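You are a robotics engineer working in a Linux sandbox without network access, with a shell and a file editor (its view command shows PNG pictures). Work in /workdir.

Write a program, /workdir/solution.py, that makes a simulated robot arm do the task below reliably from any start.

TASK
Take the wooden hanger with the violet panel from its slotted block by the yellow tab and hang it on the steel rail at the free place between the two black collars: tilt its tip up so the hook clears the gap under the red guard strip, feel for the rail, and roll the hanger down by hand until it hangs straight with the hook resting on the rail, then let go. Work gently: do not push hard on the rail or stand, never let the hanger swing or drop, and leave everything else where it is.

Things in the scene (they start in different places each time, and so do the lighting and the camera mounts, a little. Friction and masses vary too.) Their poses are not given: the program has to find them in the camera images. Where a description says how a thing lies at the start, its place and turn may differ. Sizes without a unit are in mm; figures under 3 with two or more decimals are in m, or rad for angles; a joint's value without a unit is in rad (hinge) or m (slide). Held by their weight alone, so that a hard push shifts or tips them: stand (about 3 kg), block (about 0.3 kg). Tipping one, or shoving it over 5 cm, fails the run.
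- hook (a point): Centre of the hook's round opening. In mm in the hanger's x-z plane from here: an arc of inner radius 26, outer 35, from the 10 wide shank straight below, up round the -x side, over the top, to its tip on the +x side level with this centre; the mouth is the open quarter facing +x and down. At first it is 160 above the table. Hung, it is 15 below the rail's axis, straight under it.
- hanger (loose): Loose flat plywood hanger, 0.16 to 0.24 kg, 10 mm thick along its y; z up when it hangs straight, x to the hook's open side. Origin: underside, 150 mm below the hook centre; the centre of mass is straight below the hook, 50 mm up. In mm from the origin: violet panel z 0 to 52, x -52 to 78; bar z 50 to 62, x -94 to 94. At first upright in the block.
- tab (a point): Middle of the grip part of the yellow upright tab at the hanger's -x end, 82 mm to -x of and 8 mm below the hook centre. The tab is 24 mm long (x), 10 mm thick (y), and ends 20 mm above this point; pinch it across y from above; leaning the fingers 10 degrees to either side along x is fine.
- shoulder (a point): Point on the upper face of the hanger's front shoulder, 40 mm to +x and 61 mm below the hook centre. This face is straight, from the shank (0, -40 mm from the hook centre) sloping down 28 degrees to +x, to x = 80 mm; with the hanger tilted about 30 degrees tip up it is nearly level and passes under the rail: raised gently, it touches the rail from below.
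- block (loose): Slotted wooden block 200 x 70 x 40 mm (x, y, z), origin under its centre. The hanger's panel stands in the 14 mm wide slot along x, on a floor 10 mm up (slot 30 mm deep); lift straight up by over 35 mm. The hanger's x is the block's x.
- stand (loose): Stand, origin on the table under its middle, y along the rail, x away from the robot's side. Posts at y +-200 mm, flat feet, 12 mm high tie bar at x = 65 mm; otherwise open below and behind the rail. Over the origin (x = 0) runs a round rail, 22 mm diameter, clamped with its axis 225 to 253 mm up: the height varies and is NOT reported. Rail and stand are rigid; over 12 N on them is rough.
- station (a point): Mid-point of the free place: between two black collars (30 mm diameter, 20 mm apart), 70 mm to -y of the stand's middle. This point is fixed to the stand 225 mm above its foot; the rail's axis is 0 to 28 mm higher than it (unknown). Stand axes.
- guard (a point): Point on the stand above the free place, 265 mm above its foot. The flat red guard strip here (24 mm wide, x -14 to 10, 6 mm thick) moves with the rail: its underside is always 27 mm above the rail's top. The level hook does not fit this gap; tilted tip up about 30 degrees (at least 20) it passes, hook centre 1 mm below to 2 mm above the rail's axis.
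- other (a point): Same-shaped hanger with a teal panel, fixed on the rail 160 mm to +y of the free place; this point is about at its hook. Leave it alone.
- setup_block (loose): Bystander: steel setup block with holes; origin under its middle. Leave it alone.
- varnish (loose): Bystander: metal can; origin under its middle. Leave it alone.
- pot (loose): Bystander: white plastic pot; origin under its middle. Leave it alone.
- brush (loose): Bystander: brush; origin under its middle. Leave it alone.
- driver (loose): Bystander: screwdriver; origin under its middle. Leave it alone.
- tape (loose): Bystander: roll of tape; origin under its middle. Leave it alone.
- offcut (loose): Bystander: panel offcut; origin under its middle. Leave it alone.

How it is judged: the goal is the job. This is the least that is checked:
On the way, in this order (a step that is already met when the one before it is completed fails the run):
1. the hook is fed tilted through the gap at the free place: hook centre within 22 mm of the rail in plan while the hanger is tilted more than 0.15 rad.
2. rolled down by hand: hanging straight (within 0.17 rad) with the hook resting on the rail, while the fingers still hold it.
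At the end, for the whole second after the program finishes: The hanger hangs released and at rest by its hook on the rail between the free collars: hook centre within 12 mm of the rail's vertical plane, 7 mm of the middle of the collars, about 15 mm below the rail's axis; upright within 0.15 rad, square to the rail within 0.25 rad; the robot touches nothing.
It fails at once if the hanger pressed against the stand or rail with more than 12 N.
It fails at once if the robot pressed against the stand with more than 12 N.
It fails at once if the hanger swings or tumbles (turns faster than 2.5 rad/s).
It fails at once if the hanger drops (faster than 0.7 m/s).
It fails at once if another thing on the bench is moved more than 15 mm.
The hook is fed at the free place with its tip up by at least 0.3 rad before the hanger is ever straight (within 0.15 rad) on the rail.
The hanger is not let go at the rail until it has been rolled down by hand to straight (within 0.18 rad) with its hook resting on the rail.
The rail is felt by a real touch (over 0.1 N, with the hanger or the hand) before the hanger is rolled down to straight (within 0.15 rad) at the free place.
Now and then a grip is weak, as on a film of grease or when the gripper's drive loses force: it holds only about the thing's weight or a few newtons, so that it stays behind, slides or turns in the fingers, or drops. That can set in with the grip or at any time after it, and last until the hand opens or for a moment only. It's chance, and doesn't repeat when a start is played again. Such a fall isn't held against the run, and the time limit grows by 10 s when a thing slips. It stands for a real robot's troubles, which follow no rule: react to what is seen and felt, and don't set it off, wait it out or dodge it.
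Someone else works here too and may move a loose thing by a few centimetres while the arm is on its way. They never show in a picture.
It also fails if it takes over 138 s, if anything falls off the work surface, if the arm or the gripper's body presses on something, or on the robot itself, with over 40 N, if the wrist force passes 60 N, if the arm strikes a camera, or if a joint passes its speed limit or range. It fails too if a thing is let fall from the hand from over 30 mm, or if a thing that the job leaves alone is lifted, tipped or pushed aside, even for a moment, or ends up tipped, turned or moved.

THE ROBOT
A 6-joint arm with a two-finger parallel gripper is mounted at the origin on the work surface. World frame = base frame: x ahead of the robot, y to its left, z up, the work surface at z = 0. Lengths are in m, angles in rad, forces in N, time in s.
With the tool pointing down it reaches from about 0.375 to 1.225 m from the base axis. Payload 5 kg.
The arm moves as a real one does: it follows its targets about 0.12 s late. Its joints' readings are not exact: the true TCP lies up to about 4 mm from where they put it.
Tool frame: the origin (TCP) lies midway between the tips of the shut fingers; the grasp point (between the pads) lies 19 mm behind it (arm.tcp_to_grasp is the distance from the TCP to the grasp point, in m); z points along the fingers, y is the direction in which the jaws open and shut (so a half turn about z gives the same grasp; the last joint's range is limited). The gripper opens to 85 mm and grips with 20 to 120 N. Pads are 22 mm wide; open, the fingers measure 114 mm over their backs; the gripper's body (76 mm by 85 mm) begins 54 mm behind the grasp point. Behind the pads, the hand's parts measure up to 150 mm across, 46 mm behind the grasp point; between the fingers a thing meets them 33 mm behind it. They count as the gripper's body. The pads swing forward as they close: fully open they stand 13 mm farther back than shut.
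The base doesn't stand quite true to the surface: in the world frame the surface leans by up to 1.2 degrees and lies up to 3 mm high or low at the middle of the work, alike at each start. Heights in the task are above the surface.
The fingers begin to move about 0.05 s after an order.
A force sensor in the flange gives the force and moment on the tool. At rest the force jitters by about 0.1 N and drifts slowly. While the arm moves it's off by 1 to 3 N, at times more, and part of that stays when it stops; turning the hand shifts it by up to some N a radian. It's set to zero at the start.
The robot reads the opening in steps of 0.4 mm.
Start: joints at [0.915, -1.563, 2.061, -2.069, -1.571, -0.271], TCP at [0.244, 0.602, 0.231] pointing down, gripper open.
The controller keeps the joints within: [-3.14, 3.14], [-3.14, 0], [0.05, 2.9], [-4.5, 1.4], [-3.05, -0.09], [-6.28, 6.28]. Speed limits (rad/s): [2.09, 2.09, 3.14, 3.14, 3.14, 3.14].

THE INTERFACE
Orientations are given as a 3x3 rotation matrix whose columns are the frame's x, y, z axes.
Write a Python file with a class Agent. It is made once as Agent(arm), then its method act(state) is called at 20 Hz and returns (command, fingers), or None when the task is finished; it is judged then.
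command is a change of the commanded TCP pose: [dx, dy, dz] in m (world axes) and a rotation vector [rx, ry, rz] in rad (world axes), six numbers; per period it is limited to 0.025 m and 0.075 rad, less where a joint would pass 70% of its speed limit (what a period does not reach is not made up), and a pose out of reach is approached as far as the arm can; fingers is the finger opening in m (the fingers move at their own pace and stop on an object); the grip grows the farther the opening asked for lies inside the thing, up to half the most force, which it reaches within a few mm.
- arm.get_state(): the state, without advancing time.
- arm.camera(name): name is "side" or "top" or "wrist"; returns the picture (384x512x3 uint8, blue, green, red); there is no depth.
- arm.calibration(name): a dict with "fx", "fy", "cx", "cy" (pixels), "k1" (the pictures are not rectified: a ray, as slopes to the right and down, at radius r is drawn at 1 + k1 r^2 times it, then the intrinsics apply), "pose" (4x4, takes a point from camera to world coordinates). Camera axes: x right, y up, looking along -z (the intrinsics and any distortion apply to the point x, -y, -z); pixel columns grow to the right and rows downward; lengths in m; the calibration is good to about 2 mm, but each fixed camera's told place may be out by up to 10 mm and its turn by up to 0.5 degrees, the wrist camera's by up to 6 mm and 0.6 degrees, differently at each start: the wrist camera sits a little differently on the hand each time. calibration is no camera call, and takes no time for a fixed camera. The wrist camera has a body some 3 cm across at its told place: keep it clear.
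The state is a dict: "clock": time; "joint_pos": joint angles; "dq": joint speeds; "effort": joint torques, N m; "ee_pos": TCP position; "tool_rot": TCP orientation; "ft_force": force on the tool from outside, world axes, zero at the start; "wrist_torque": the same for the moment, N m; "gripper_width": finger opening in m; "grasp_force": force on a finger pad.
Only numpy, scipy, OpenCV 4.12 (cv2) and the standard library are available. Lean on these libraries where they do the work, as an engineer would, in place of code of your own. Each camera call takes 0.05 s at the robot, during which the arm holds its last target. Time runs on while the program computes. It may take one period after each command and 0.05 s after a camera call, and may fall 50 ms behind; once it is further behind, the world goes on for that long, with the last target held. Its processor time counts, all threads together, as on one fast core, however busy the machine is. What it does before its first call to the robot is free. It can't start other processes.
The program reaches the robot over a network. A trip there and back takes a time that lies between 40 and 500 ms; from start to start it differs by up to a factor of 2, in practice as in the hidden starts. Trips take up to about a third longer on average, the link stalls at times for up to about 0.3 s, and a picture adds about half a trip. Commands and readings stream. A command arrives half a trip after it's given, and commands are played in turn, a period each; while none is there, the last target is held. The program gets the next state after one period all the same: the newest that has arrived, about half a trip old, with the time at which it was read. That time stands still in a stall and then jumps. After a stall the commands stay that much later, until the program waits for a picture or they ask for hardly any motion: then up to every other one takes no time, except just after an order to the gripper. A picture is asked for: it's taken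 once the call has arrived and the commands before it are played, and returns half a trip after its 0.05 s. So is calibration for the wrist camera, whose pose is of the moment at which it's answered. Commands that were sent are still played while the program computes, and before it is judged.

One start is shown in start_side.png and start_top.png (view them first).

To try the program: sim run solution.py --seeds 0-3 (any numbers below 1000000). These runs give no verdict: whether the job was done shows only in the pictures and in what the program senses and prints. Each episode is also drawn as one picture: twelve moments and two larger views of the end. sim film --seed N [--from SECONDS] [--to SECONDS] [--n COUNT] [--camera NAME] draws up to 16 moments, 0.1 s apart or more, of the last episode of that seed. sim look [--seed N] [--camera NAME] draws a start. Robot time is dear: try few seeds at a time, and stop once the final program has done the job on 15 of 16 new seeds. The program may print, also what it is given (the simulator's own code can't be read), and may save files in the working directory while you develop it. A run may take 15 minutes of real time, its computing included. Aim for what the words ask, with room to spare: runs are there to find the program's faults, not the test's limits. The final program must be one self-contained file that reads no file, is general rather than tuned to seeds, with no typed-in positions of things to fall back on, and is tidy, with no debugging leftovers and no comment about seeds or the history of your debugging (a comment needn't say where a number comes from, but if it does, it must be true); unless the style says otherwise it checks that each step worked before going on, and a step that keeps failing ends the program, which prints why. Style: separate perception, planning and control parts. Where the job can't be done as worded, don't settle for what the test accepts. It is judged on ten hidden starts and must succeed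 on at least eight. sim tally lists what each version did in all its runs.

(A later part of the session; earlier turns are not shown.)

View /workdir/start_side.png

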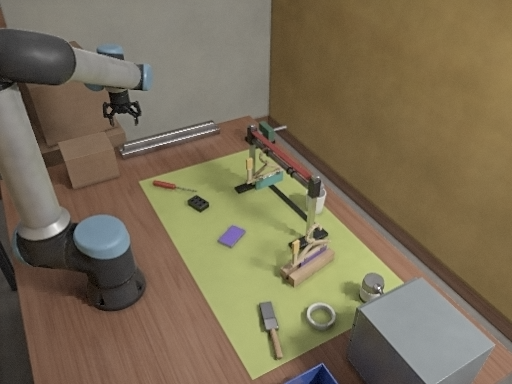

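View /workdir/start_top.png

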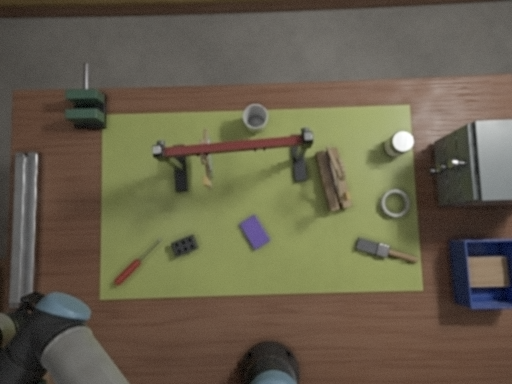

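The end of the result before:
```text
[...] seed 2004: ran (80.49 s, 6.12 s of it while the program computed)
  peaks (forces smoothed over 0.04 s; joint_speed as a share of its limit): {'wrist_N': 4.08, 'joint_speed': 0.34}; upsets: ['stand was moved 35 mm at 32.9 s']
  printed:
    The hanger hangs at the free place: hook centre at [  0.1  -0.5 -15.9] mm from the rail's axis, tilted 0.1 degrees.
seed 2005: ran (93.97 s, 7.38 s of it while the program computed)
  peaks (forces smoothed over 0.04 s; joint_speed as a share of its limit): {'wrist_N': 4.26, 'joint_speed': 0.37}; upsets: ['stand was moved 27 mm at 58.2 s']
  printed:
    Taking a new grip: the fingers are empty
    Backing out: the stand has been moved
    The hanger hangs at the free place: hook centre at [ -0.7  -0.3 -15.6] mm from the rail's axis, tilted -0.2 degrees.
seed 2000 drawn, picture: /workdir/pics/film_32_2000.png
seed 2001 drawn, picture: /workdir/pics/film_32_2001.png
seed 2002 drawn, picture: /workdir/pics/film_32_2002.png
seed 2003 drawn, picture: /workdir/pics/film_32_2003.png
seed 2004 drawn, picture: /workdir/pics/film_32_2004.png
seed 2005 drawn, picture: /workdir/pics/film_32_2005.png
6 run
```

```bash
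cd /workdir; sim film --seed 2005 --from 18 --to 33 --n 16 --camera wrist; sim run solution.py --seeds 2006-2010 | grep -v drawn;  sim run solution.py --seeds 2011-2015 | grep -v drawn; ls pics | grep part
```

View /workdir/pics/film_32_2005.png

```text
picture: /workdir/pics/part_1_2005.png
seed 2006: ran (76.05 s, 6.21 s of it while the program computed)
  peaks (forces smoothed over 0.04 s; joint_speed as a share of its limit): {'wrist_N': 4.08, 'joint_speed': 0.35}; upsets: ['stand was moved 24 mm at 30.8 s']
  printed:
    The hanger hangs at the free place: hook centre at [  0.1   0.1 -15.9] mm from the rail's axis, tilted -0.0 degrees.
seed 2007: ran (74.36 s, 6.22 s of it while the program computed)
  peaks (forces smoothed over 0.04 s; joint_speed as a share of its limit): {'wrist_N': 4.23, 'joint_speed': 0.37}; upsets: ['stand was moved 34 mm at 30.8 s']
  printed:
    The hanger hangs at the free place: hook centre at [ -0.4  -0.7 -15.5] mm from the rail's axis, tilted -0.1 degrees.
seed 2008: ran (82.12 s, 5.99 s of it while the program computed)
  peaks (forces smoothed over 0.04 s; joint_speed as a share of its limit): {'wrist_N': 4.05, 'joint_speed': 0.47}
  printed:
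    The hanger hangs at the free place: hook centre at [ -0.4  -0.2 -16.3] mm from the rail's axis, tilted -1.0 degrees.
seed 2009: ran (75.78 s, 5.99 s of it while the program computed)
  peaks (forces smoothed over 0.04 s; joint_speed as a share of its limit): {'wrist_N': 4.15, 'joint_speed': 0.43}; upsets: ['stand was moved 31 mm at 32.2 s']
  printed:
    The hanger hangs at the free place: hook centre at [  0.5  -0.6 -15.5] mm from the rail's axis, tilted -1.0 degrees.
seed 2010: ran (75.42 s, 6.33 s of it while the program computed)
  peaks (forces smoothed over 0.04 s; joint_speed as a share of its limit): {'wrist_N': 3.66, 'joint_speed': 0.43}
  printed:
    The hanger hangs at the free place: hook centre at [ -0.5   0.1 -15.4] mm from the rail's axis, tilted 0.8 degrees.
5 run
seed 2011: ran (109.28 s, 8.39 s of it while the program computed)
  peaks (forces smoothed over 0.04 s; joint_speed as a share of its limit): {'wrist_N': 8.64, 'joint_speed': 0.46}; upsets: ['stand was moved 30 mm at 71.7 s']
  printed:
    Taking a new grip: the hanger has moved in the fingers
    Backing out: the stand has been moved
    The hanger hangs at the free place: hook centre at [  0.4  -0.5 -15.5] mm from the rail's axis, tilted -0.2 degrees.
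seed 2012: ran (79.36 s, 5.99 s of it while the program computed)
  peaks (forces smoothed over 0.04 s; joint_speed as a share of its limit): {'wrist_N': 4.07, 'joint_speed': 0.46}
  printed:
    The hanger hangs at the free place: hook centre at [ -0.4  -0.  -15.6] mm from the rail's axis, tilted -1.5 degrees.
seed 2013: ran (78.27 s, 6.45 s of it while the program computed)
  peaks (forces smoothed over 0.04 s; joint_speed as a share of its limit): {'wrist_N': 3.81, 'joint_speed': 0.41}; upsets: ['stand was moved 24 mm at 31.8 s']
  printed:
    The hanger hangs at the free place: hook centre at [ -0.4  -0.6 -16.3] mm from the rail's axis, tilted 0.6 degrees.
seed 2014: ran (86.43 s, 6.33 s of it while the program computed)
  peaks (forces smoothed over 0.04 s; joint_speed as a share of its limit): {'wrist_N': 4.05, 'joint_speed': 0.38}; upsets: ['stand was moved 28 mm at 34.7 s']
  printed:
    Backing out: the stand has been moved
    The hanger hangs at the free place: hook centre at [ -0.4  -0.4 -16.2] mm from the rail's axis, tilted 0.5 degrees.
seed 2015: ran (111.69 s, 10.14 s of it while the program computed)
  peaks (forces smoothed over 0.04 s; joint_speed as a share of its limit): {'wrist_N': 8.73, 'joint_speed': 0.35}; upsets: ['stand was moved 31 mm at 65.9 s']
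  printed:
    Taking a new grip: the hanger has moved in the fingers
    Backing out: the stand has been moved
    The hanger hangs at the free place: hook centre at [ -0.7  -0.7 -15.1] mm from the rail's axis, tilted -1.3 degrees.
5 run
part_0_111.png
part_1_2005.png
```

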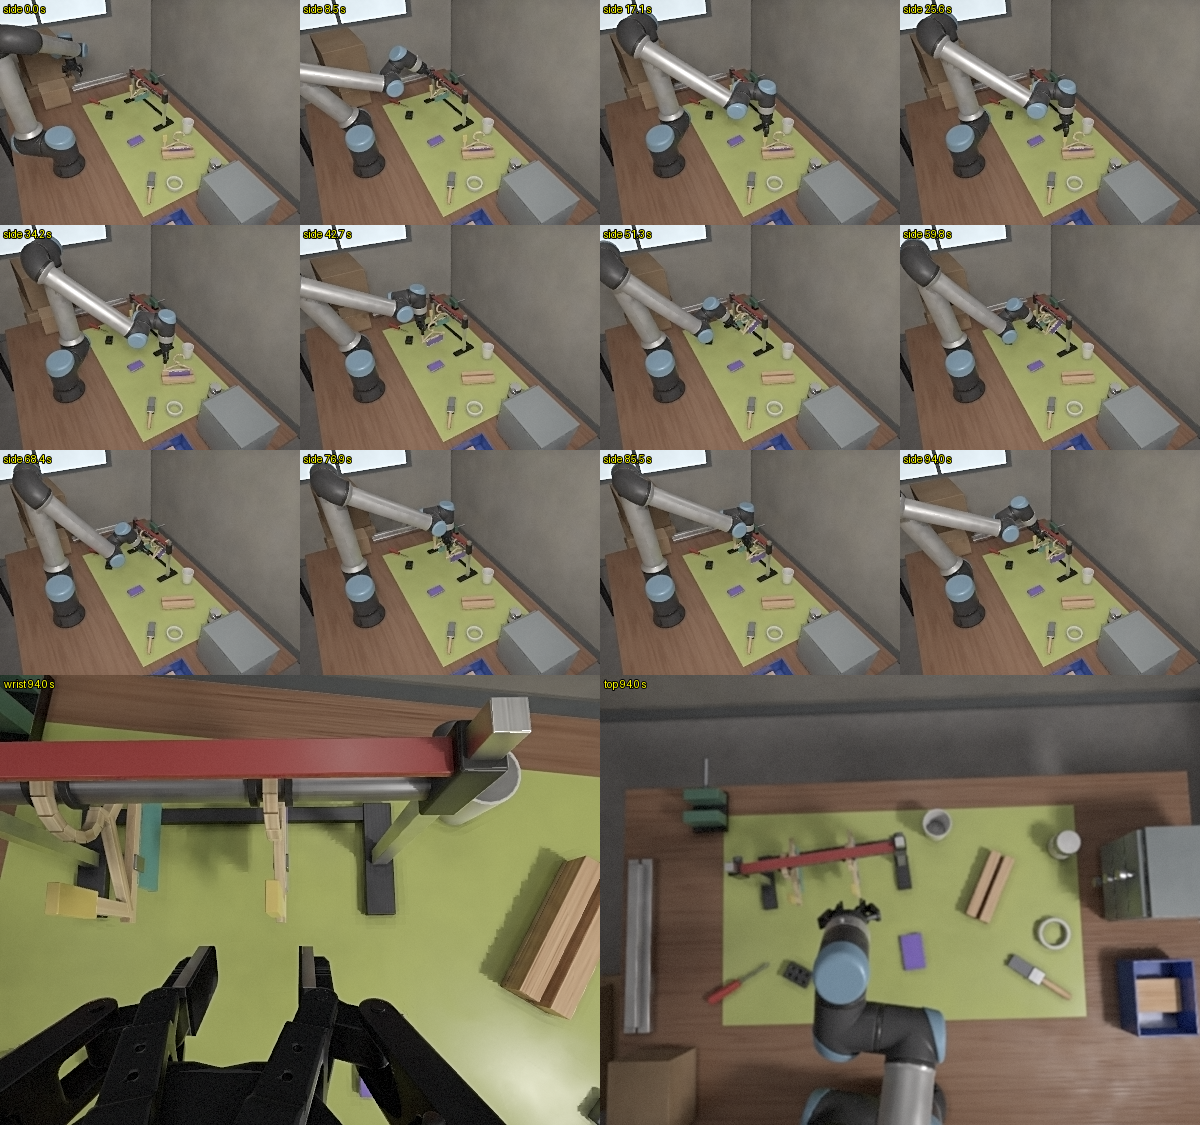

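```bash
cd /workdir; md5sum solution.py; wc -l solution.py; sim tally | tail -40; ls pics | grep -E '20[01][0-9]' ; python3 -c "
import cv2,glob
print(cv2.imread('pics/film_32_2005.png').shape)"
```

```bash
cd /workdir; ls; ls *.log logs 2>/dev/null | tail -30
```

```text
75baa8e68fa88d6ed9d8b4b32b55ab30  solution.py
1230 solution.py
versions 1-1: 1 runs
version 2, ex1.py: 1 runs, on seeds 3; peak wrist force 2 N, highest fall 0 mm, largest shift of a thing to be left alone 0 mm
version 3, dev.py: 1 runs, on seeds 3; peak wrist force 4 N, highest fall 0 mm, largest shift of a thing to be left alone 1 mm
version 4, dev.py: 4 runs, on seeds 2,4,24,33; peak wrist force 14 N, highest fall 1 mm, largest shift of a thing to be left alone 1 mm
version 5, dev.py: 2 runs, on seeds 2,33; peak wrist force 3 N, highest fall 0 mm, largest shift of a thing to be left alone 0 mm
version 6, dev.py: 6 runs, on seeds 100-105; peak wrist force 4 N, highest fall 0 mm, largest shift of a thing to be left alone 1 mm
version 7, dev.py: 6 runs, on seeds 101,103,106-109; peak wrist force 4 N, highest fall 0 mm, largest shift of a thing to be left alone 1 mm
version 8, dev.py: 1 runs, on seeds 110; peak wrist force 16 N, highest fall 0 mm, largest shift of a thing to be left alone 1 mm
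version 9, dev.py: 1 runs, on seeds 111; peak wrist force 4 N, highest fall 0 mm, largest shift of a thing to be left alone 0 mm
version 10, dev.py: 1 runs, on seeds 112; peak wrist force 4 N, highest fall 0 mm, largest shift of a thing to be left alone 0 mm
version 11, dev.py: 1 runs, on seeds 113; peak wrist force 18 N, highest fall 0 mm, largest shift of a thing to be left alone 0 mm
version 12, dev.py: 1 runs, on seeds 114; peak wrist force 10 N, highest fall 0 mm, largest shift of a thing to be left alone 5 mm
version 13, solution.py as it stands: 16 runs, on seeds 2000-2015; peak wrist force 9 N, highest fall 0 mm, largest shift of a thing to be left alone 2 mm
film_32_2000.png
film_32_2001.png
film_32_2002.png
film_32_2003.png
film_32_2004.png
film_32_2005.png
film_37_2006.png
film_37_2007.png
film_37_2008.png
film_37_2009.png
film_37_2010.png
film_42_2011.png
film_42_2012.png
film_42_2013.png
film_42_2014.png
film_42_2015.png
part_1_2005.png
(1125, 1200, 3)
```

```text
a.png
a2.png
all.txt
d
dev.py
ex0.py
ex1.py
faces.py
go.sh
hook.py
inj.py
inj_base.py
kin.py
last.txt
m.png
m2.png
m3.png
p1.py
p2.py
pics
pp.py
show.py
solution.py
start_side.png
start_top.png
t1.py
t10.py
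t11.py
t2.py
t3.py
t4.py
t5.py
t6.py
t7.py
t8.py
t9.py
tops
viz.py
```

View /workdir/pics/film_42_2011.png

```bash
cd /workdir; grep -n -A40 -E 'seed 2011' all.txt last.txt | head -120
```

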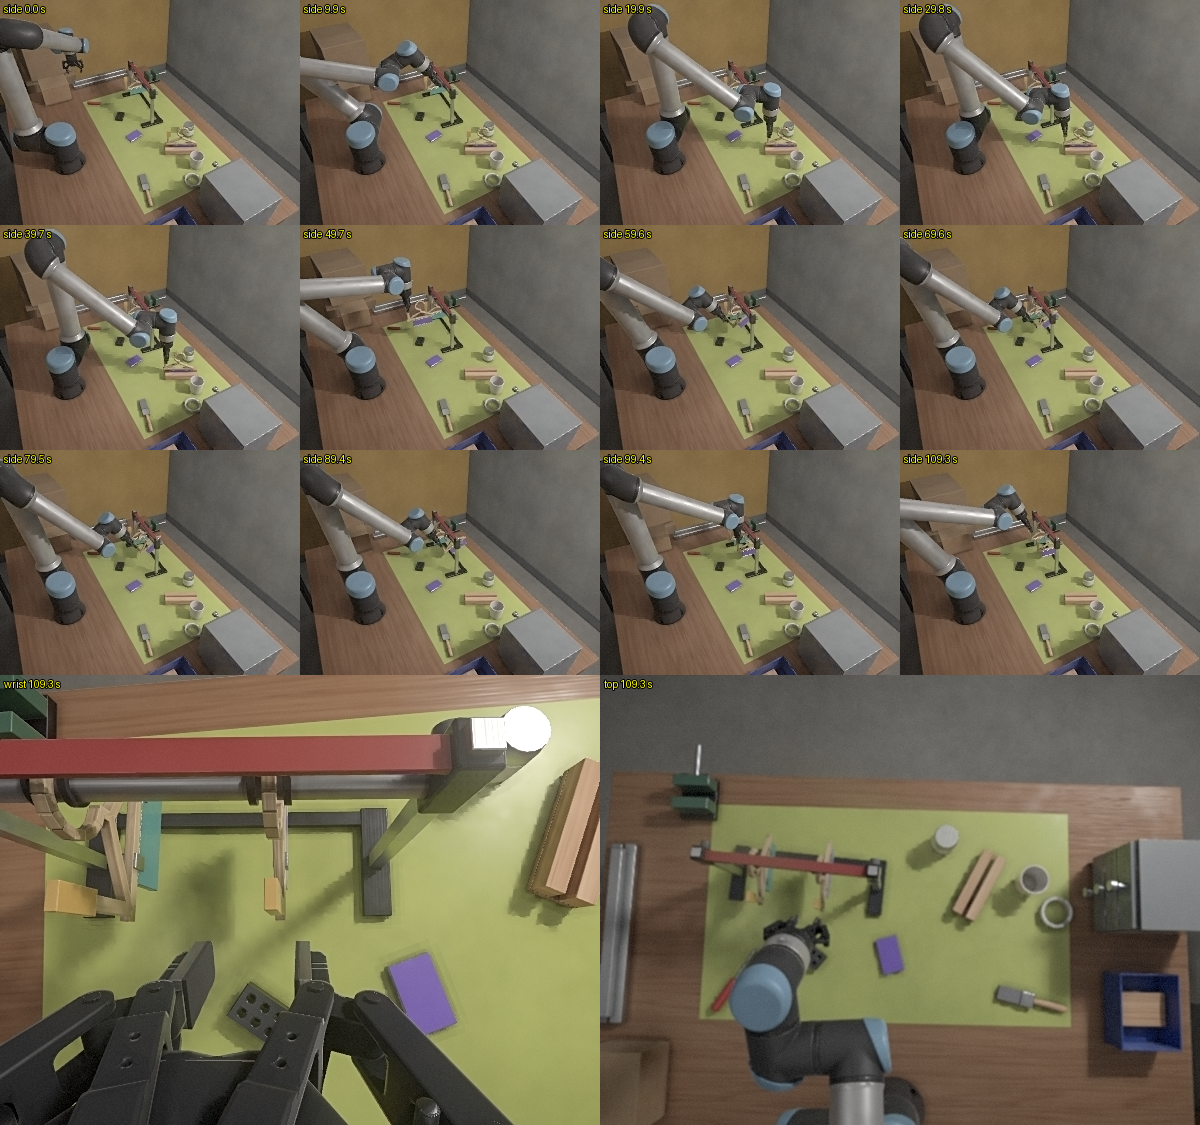

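```bash
cd /workdir; python3 -c "
import cv2,glob,numpy as np
fs=sorted(glob.glob('pics/film_*_20[01][0-9].png'),key=lambda s:s[-8:])
t=[]
for f in fs:
    i=cv2.resize(cv2.imread(f)[675:,:600],(400,300)); cv2.putText(i,f[-8:-4],(5,290),0,0.8,(0,255,255),2); t.append(i)
cv2.imwrite('m.png',np.vstack([np.hstack(t[k:k+4]) for k in range(0,16,4)]))"; tail -70 last.txt | cut -c1-200
```

View /workdir/m.png

```text
      8.1 stand 0.2s [657.31  16.58 244.2 ] [-0.55  0.37  4.44] h=240.9 s=0.97 -> 0.7
     11.2 hanger_in_block 0.3s [ 598.6  -266.72  162.06] [ 0.38 -0.11  9.9 ] s=0.94,0.93 -> 7.1
     14.8 hanger_in_block 0.3s [ 594.97 -266.36  160.39] [ 0.06 -0.25 10.67] s=0.97,0.91 -> 3.9
     14.8 rate 1.2s cam [-0.18  2.16  4.07 -0.15  0.16 -0.81] off [ 0.85 -1.14  2.28  2.79 -1.59  3.93] stand [650.85  16.76 244.71] [0.16 0.75 3.47] h=241.7 -> None
     14.8 == grasp
     17.7 hanger_in_block 0.3s [ 593.75 -267.74  162.43] [0.17 0.65 9.25] s=0.96,0.95 -> 0.4
     19.8 hanger_in_block 0.2s [ 593.8  -267.15  162.36] [0.74 0.72 9.92] s=0.91,0.72 -> 0.3
     21.8 hanger_in_hand 0.0s [ 0.16 -0.8  -0.02] [0.49 0.16 0.21] s=0.87 -> True
     21.8 == lift
    21.8 INJECT
      inj 16 1.0 9.8
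     24.0 hanger_in_hand 0.9s [-0.28 -0.79 -1.4 ] [ 0.45 20.38  0.29] s=0.83 -> True
    Taking a new grip: the hanger has moved in the fingers
     24.0 == recover
     24.0 == put_back
       feel True rise at rest 25
     33.8 hanger_in_block 0.3s [ 538.18 -278.14  161.47] [0.28 0.44 8.69] s=1.00,0.87 -> 24.9
     33.8 == grasp
     35.7 hanger_in_block 0.3s [ 538.71 -278.46  161.51] [0.07 0.45 8.47] s=0.91,0.85 -> 0.5
     37.7 hanger_in_block 0.2s [ 538.33 -277.91  161.51] [0.52 0.51 9.19] s=0.93,0.85 -> 0.5
     39.8 hanger_in_hand 0.0s [-0.32 -0.44  0.31] [0.24 0.39 0.25] s=0.86 -> True
     39.8 == lift
     42.0 hanger_in_hand 0.0s [-0.3  -0.44  0.33] [0.24 0.44 0.25] s=0.78 -> True
     43.3 == carry
     46.5 hanger_in_hand 0.9s [-0.41 -0.45  0.31] [0.23 0.6  0.24] s=0.77 -> True
     51.3 hanger_in_hand 0.0s [-0.42 -0.45  0.31] [0.23 0.68 0.23] s=0.74 -> True
     51.3 stand 0.1s [651.07  16.19 244.7 ] [0.16 0.75 3.42] h=241.7 s=0.98 -> 0.6
     54.2 hanger_in_hand 1.0s [-0.48 -0.45  1.19] [0.23 1.21 0.23] s=0.72 -> True
     54.2 stand 0.1s [650.82  16.22 244.7 ] [0.16 0.75 3.49] h=241.7 s=0.97 -> 0.3
     54.2 == feel_rail
     57.4 hanger_in_hand 0.9s [-0.45 -0.45  1.12] [0.23 1.12 0.24] s=0.68 -> True
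     57.4 stand 0.1s [651.19  16.02 244.71] [0.16 0.77 3.46] h=241.7 s=0.93 -> 0.4
       feel True rise at rest 0.4
     64.1 hanger_in_hand 0.9s [-0.53 -0.45  1.25] [0.23 1.28 0.24] s=0.72 -> True
     64.1 stand 0.1s [650.95  16.22 244.71] [0.16 0.78 3.48] h=241.7 s=0.95 -> 0.3
     64.1 == feed
     67.4 hanger_in_hand 1.0s [-0.46 -0.45  0.29] [0.23 0.86 0.23] s=0.75 -> True
     67.4 stand 0.1s [651.02  16.12 244.72] [0.16 0.79 3.47] h=241.7 s=0.93 -> 0.1
     70.4 hanger_in_hand 0.0s [-0.44 -0.45  0.3 ] [0.23 0.79 0.23] s=0.78 -> True
     70.4 stand 0.1s [650.93  16.18 244.72] [0.16 0.8  3.47] h=241.7 s=0.89 -> 0.1
     72.4 hanger_in_hand 0.9s [-0.47 -0.45  0.49] [0.23 0.81 0.24] s=0.78 -> True
     72.4 stand 0.1s [651.06  16.24 244.74] [0.16 0.82 3.42] h=241.7 s=0.86 -> 0.1
     75.1 hanger_in_hand 0.9s [-0.44 -0.45  0.96] [0.24 1.02 0.24] s=0.80 -> True
     75.1 stand 0.2s [651.05  16.3  244.76] [0.16 0.83 3.44] h=241.7 s=0.88 -> 0.1
     77.8 hanger_in_hand 0.9s [-0.38 -0.45  0.3 ] [0.23 0.6  0.24] s=0.76 -> True
     77.8 stand 0.1s [651.06  16.26 244.78] [0.16 0.84 3.45] h=241.7 s=0.91 -> 0.0
     80.4 hanger_in_hand 0.0s [-0.35 -0.45  0.31] [0.24 0.56 0.24] s=0.77 -> True
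     80.4 stand 0.2s [651.    16.28 244.79] [0.15 0.85 3.44] h=241.7 s=0.94 -> 0.1
     80.4 == roll_down
     83.5 hanger_in_hand 0.0s [-0.37 -0.45  0.31] [0.23 0.53 0.24] s=0.84 -> True
     83.5 stand 0.1s [650.87  16.33 244.79] [0.16 0.83 3.35] h=241.7 s=0.92 -> 0.1
     85.6 hanger_in_hand 0.0s [-0.36 -0.45  0.31] [0.23 0.52 0.24] s=0.84 -> True
     85.6 stand 0.1s [650.87  16.48 244.79] [0.16 0.79 3.38] h=241.7 s=0.97 -> 0.2
       feel True rise at rest 4.3
     91.6 hanger_in_hand 0.0s [-0.33 -0.45  0.31] [0.23 0.4  0.24] s=0.82 -> True
     91.6 stand 0.1s [650.85  16.59 244.78] [0.16 0.77 3.39] h=241.7 s=1.00 -> 0.1
       hung [ -0.06  -0.25 -15.23] [ 0.    0.06 -0.03]
     91.6 == release
     96.0 stand 0.2s [651.05  16.34 244.77] [0.16 0.77 3.47] h=241.7 s=0.90 -> 0.3
     96.0 free_hanger 0.1s [  0.13  -1.02 -17.17] [-0.62  0.63 -1.39] s=0.75 -> True
     97.1 stand 0.2s [651.02  16.28 244.76] [0.16 0.77 3.46] h=241.7 s=0.90 -> 0.1
     97.1 free_hanger 0.1s [  0.12  -1.15 -17.13] [-0.71  0.7  -1.54] s=0.73 -> True
     98.2 stand 0.2s [650.99  16.31 244.75] [0.16 0.76 3.46] h=241.7 s=0.91 -> 0.0
     98.2 free_hanger 0.1s [  0.18  -1.19 -17.11] [-0.75  0.64 -1.56] s=0.73 -> True
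       hung [  0.18  -1.19 -15.16] [-0.75  0.64 -1.56]
    The hanger hangs at the free place.
       rise -1.96 guard share {'put_back': 0.09, 'carry': 0.3, 'feel_rail': 0.2, 'feed': 0.22, 'roll_down': 0.23} minsupport {'stand': 0.86, 'hanger_in_block': 0.72, 'hanger_in_hand': 0.68, 'free_hang
    saved d/r210482_29.pkl
seed 114 drawn, picture: /workdir/pics/film_26_114.png
1 run
```

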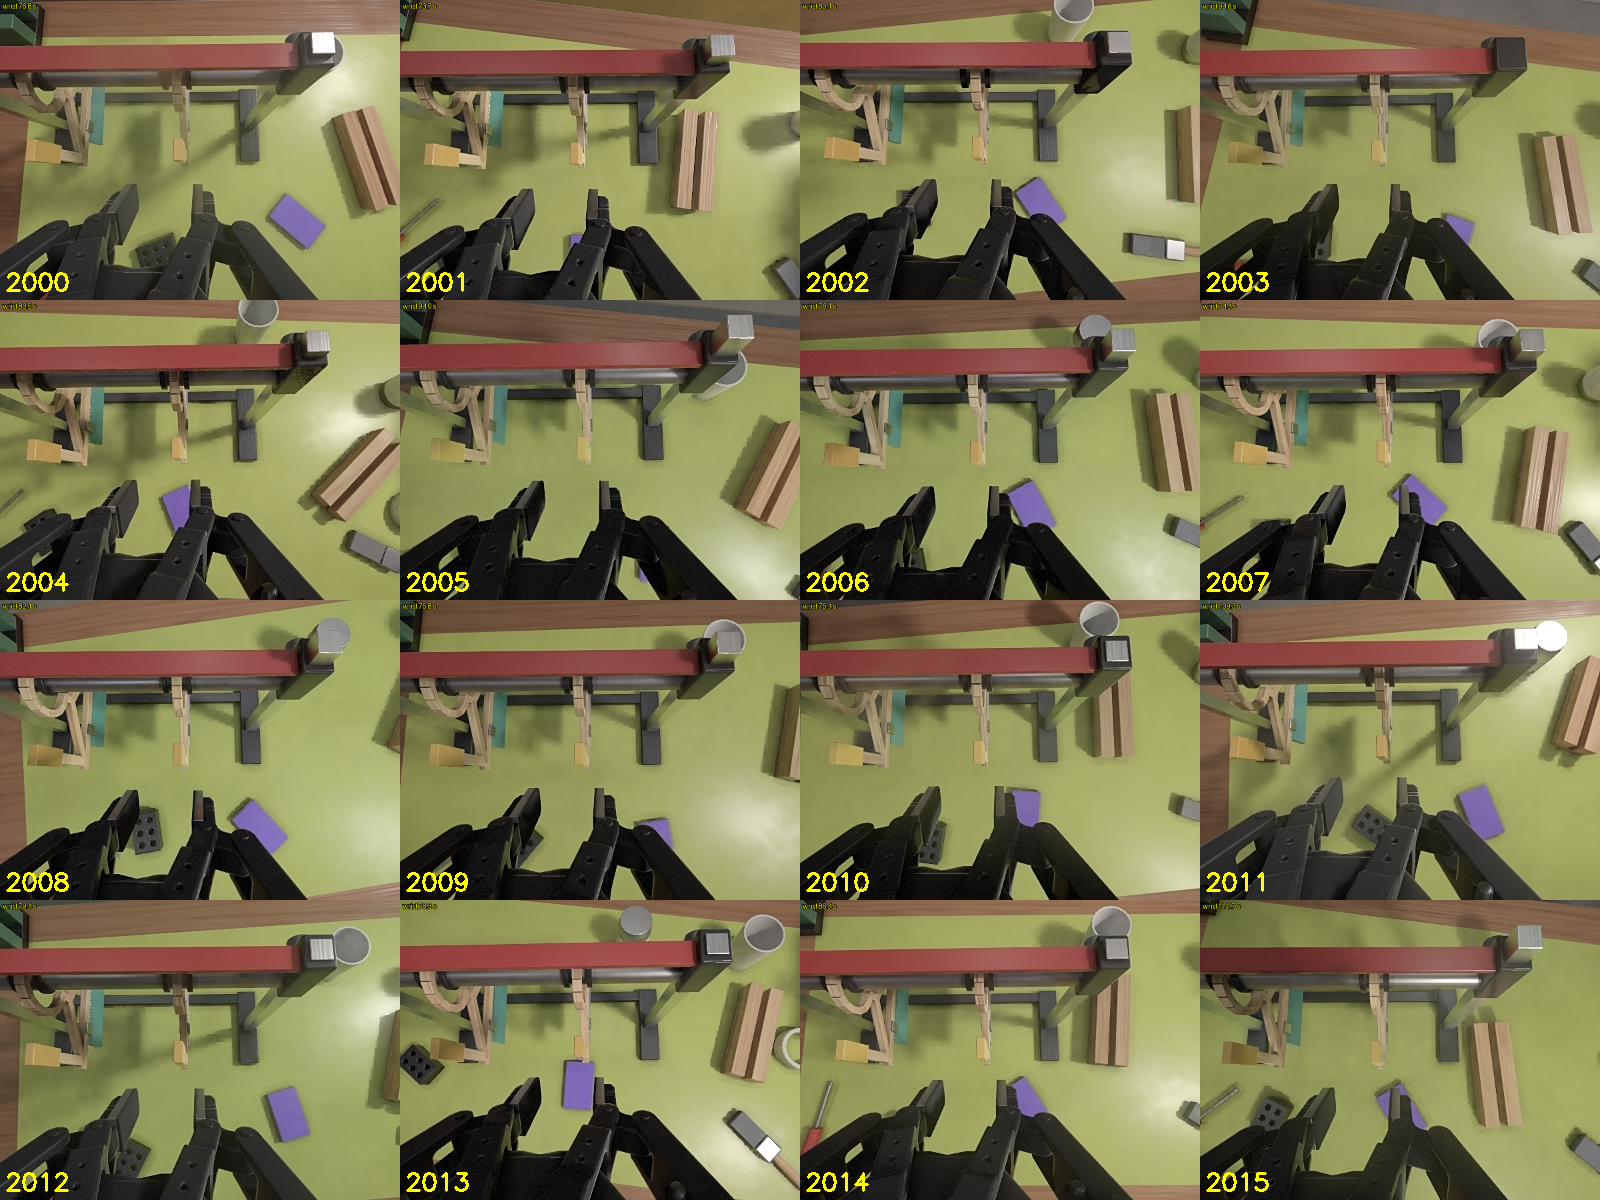

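```bash
cd /workdir; sim film --seed 114 --from 20 --to 36 --n 12 --camera top; sim film --seed 2015 --from 18 --to 45 --n 12 --camera top; ls -t pics | head -3
```

```text
picture: /workdir/pics/part_2_114.png
picture: /workdir/pics/part_3_2015.png
part_3_2015.png
part_2_114.png
film_42_2015.png
```

View /workdir/pics/part_2_114.png

View /workdir/pics/part_3_2015.png

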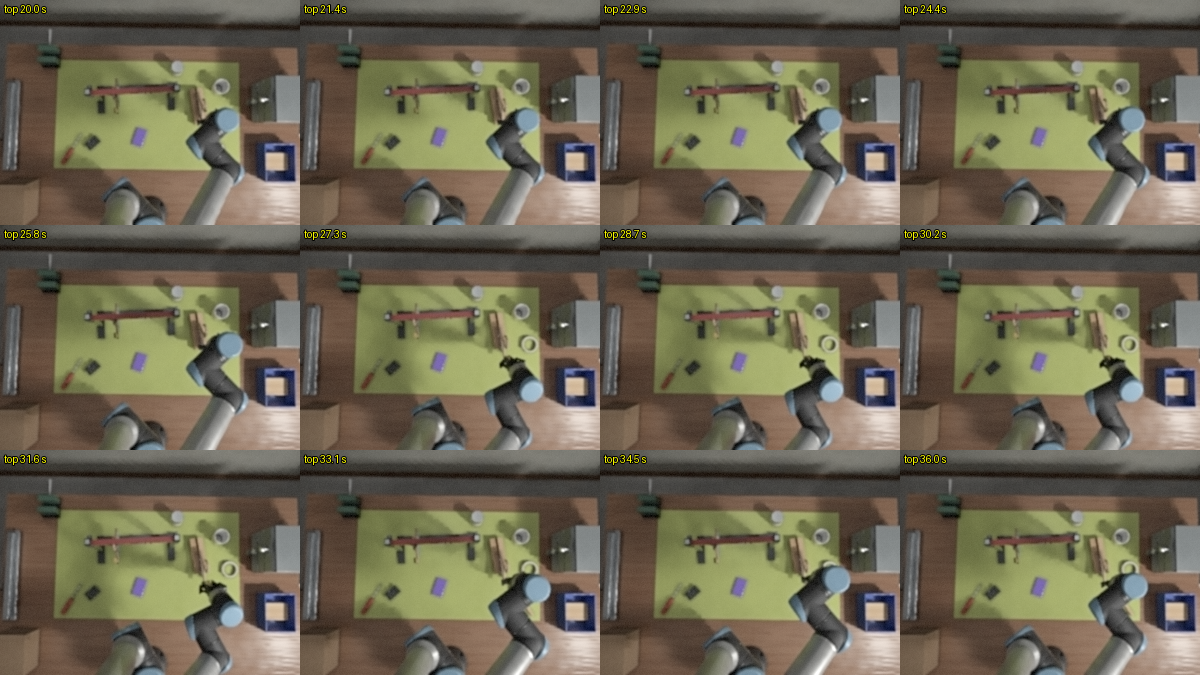

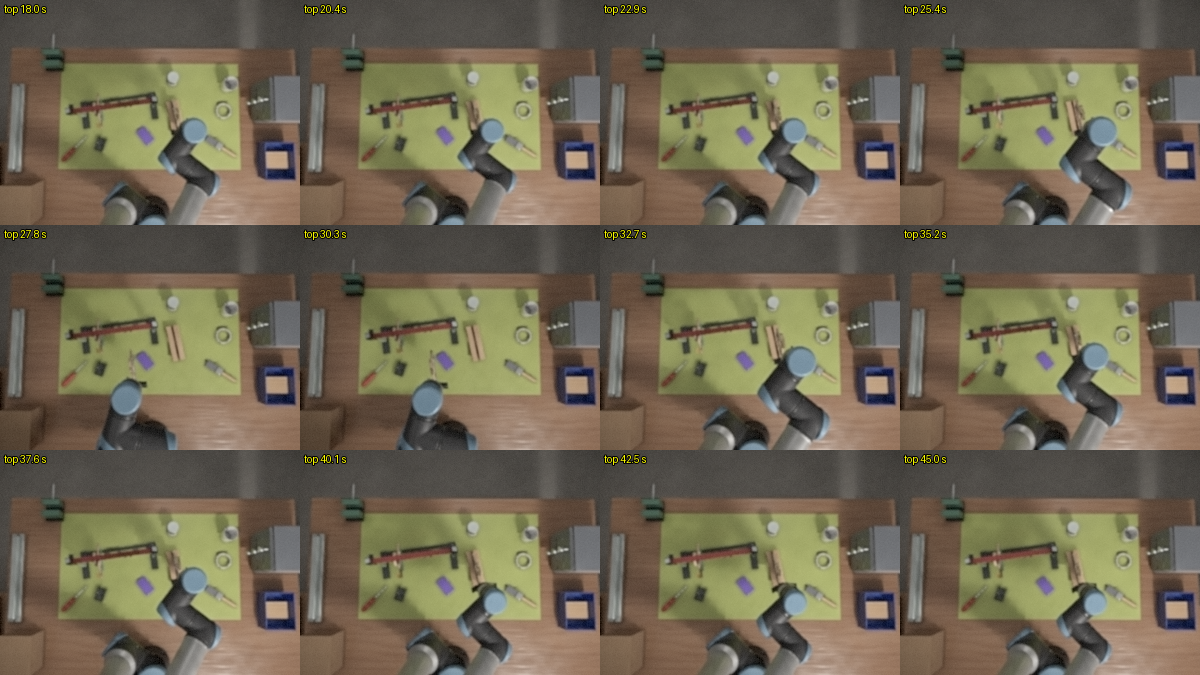

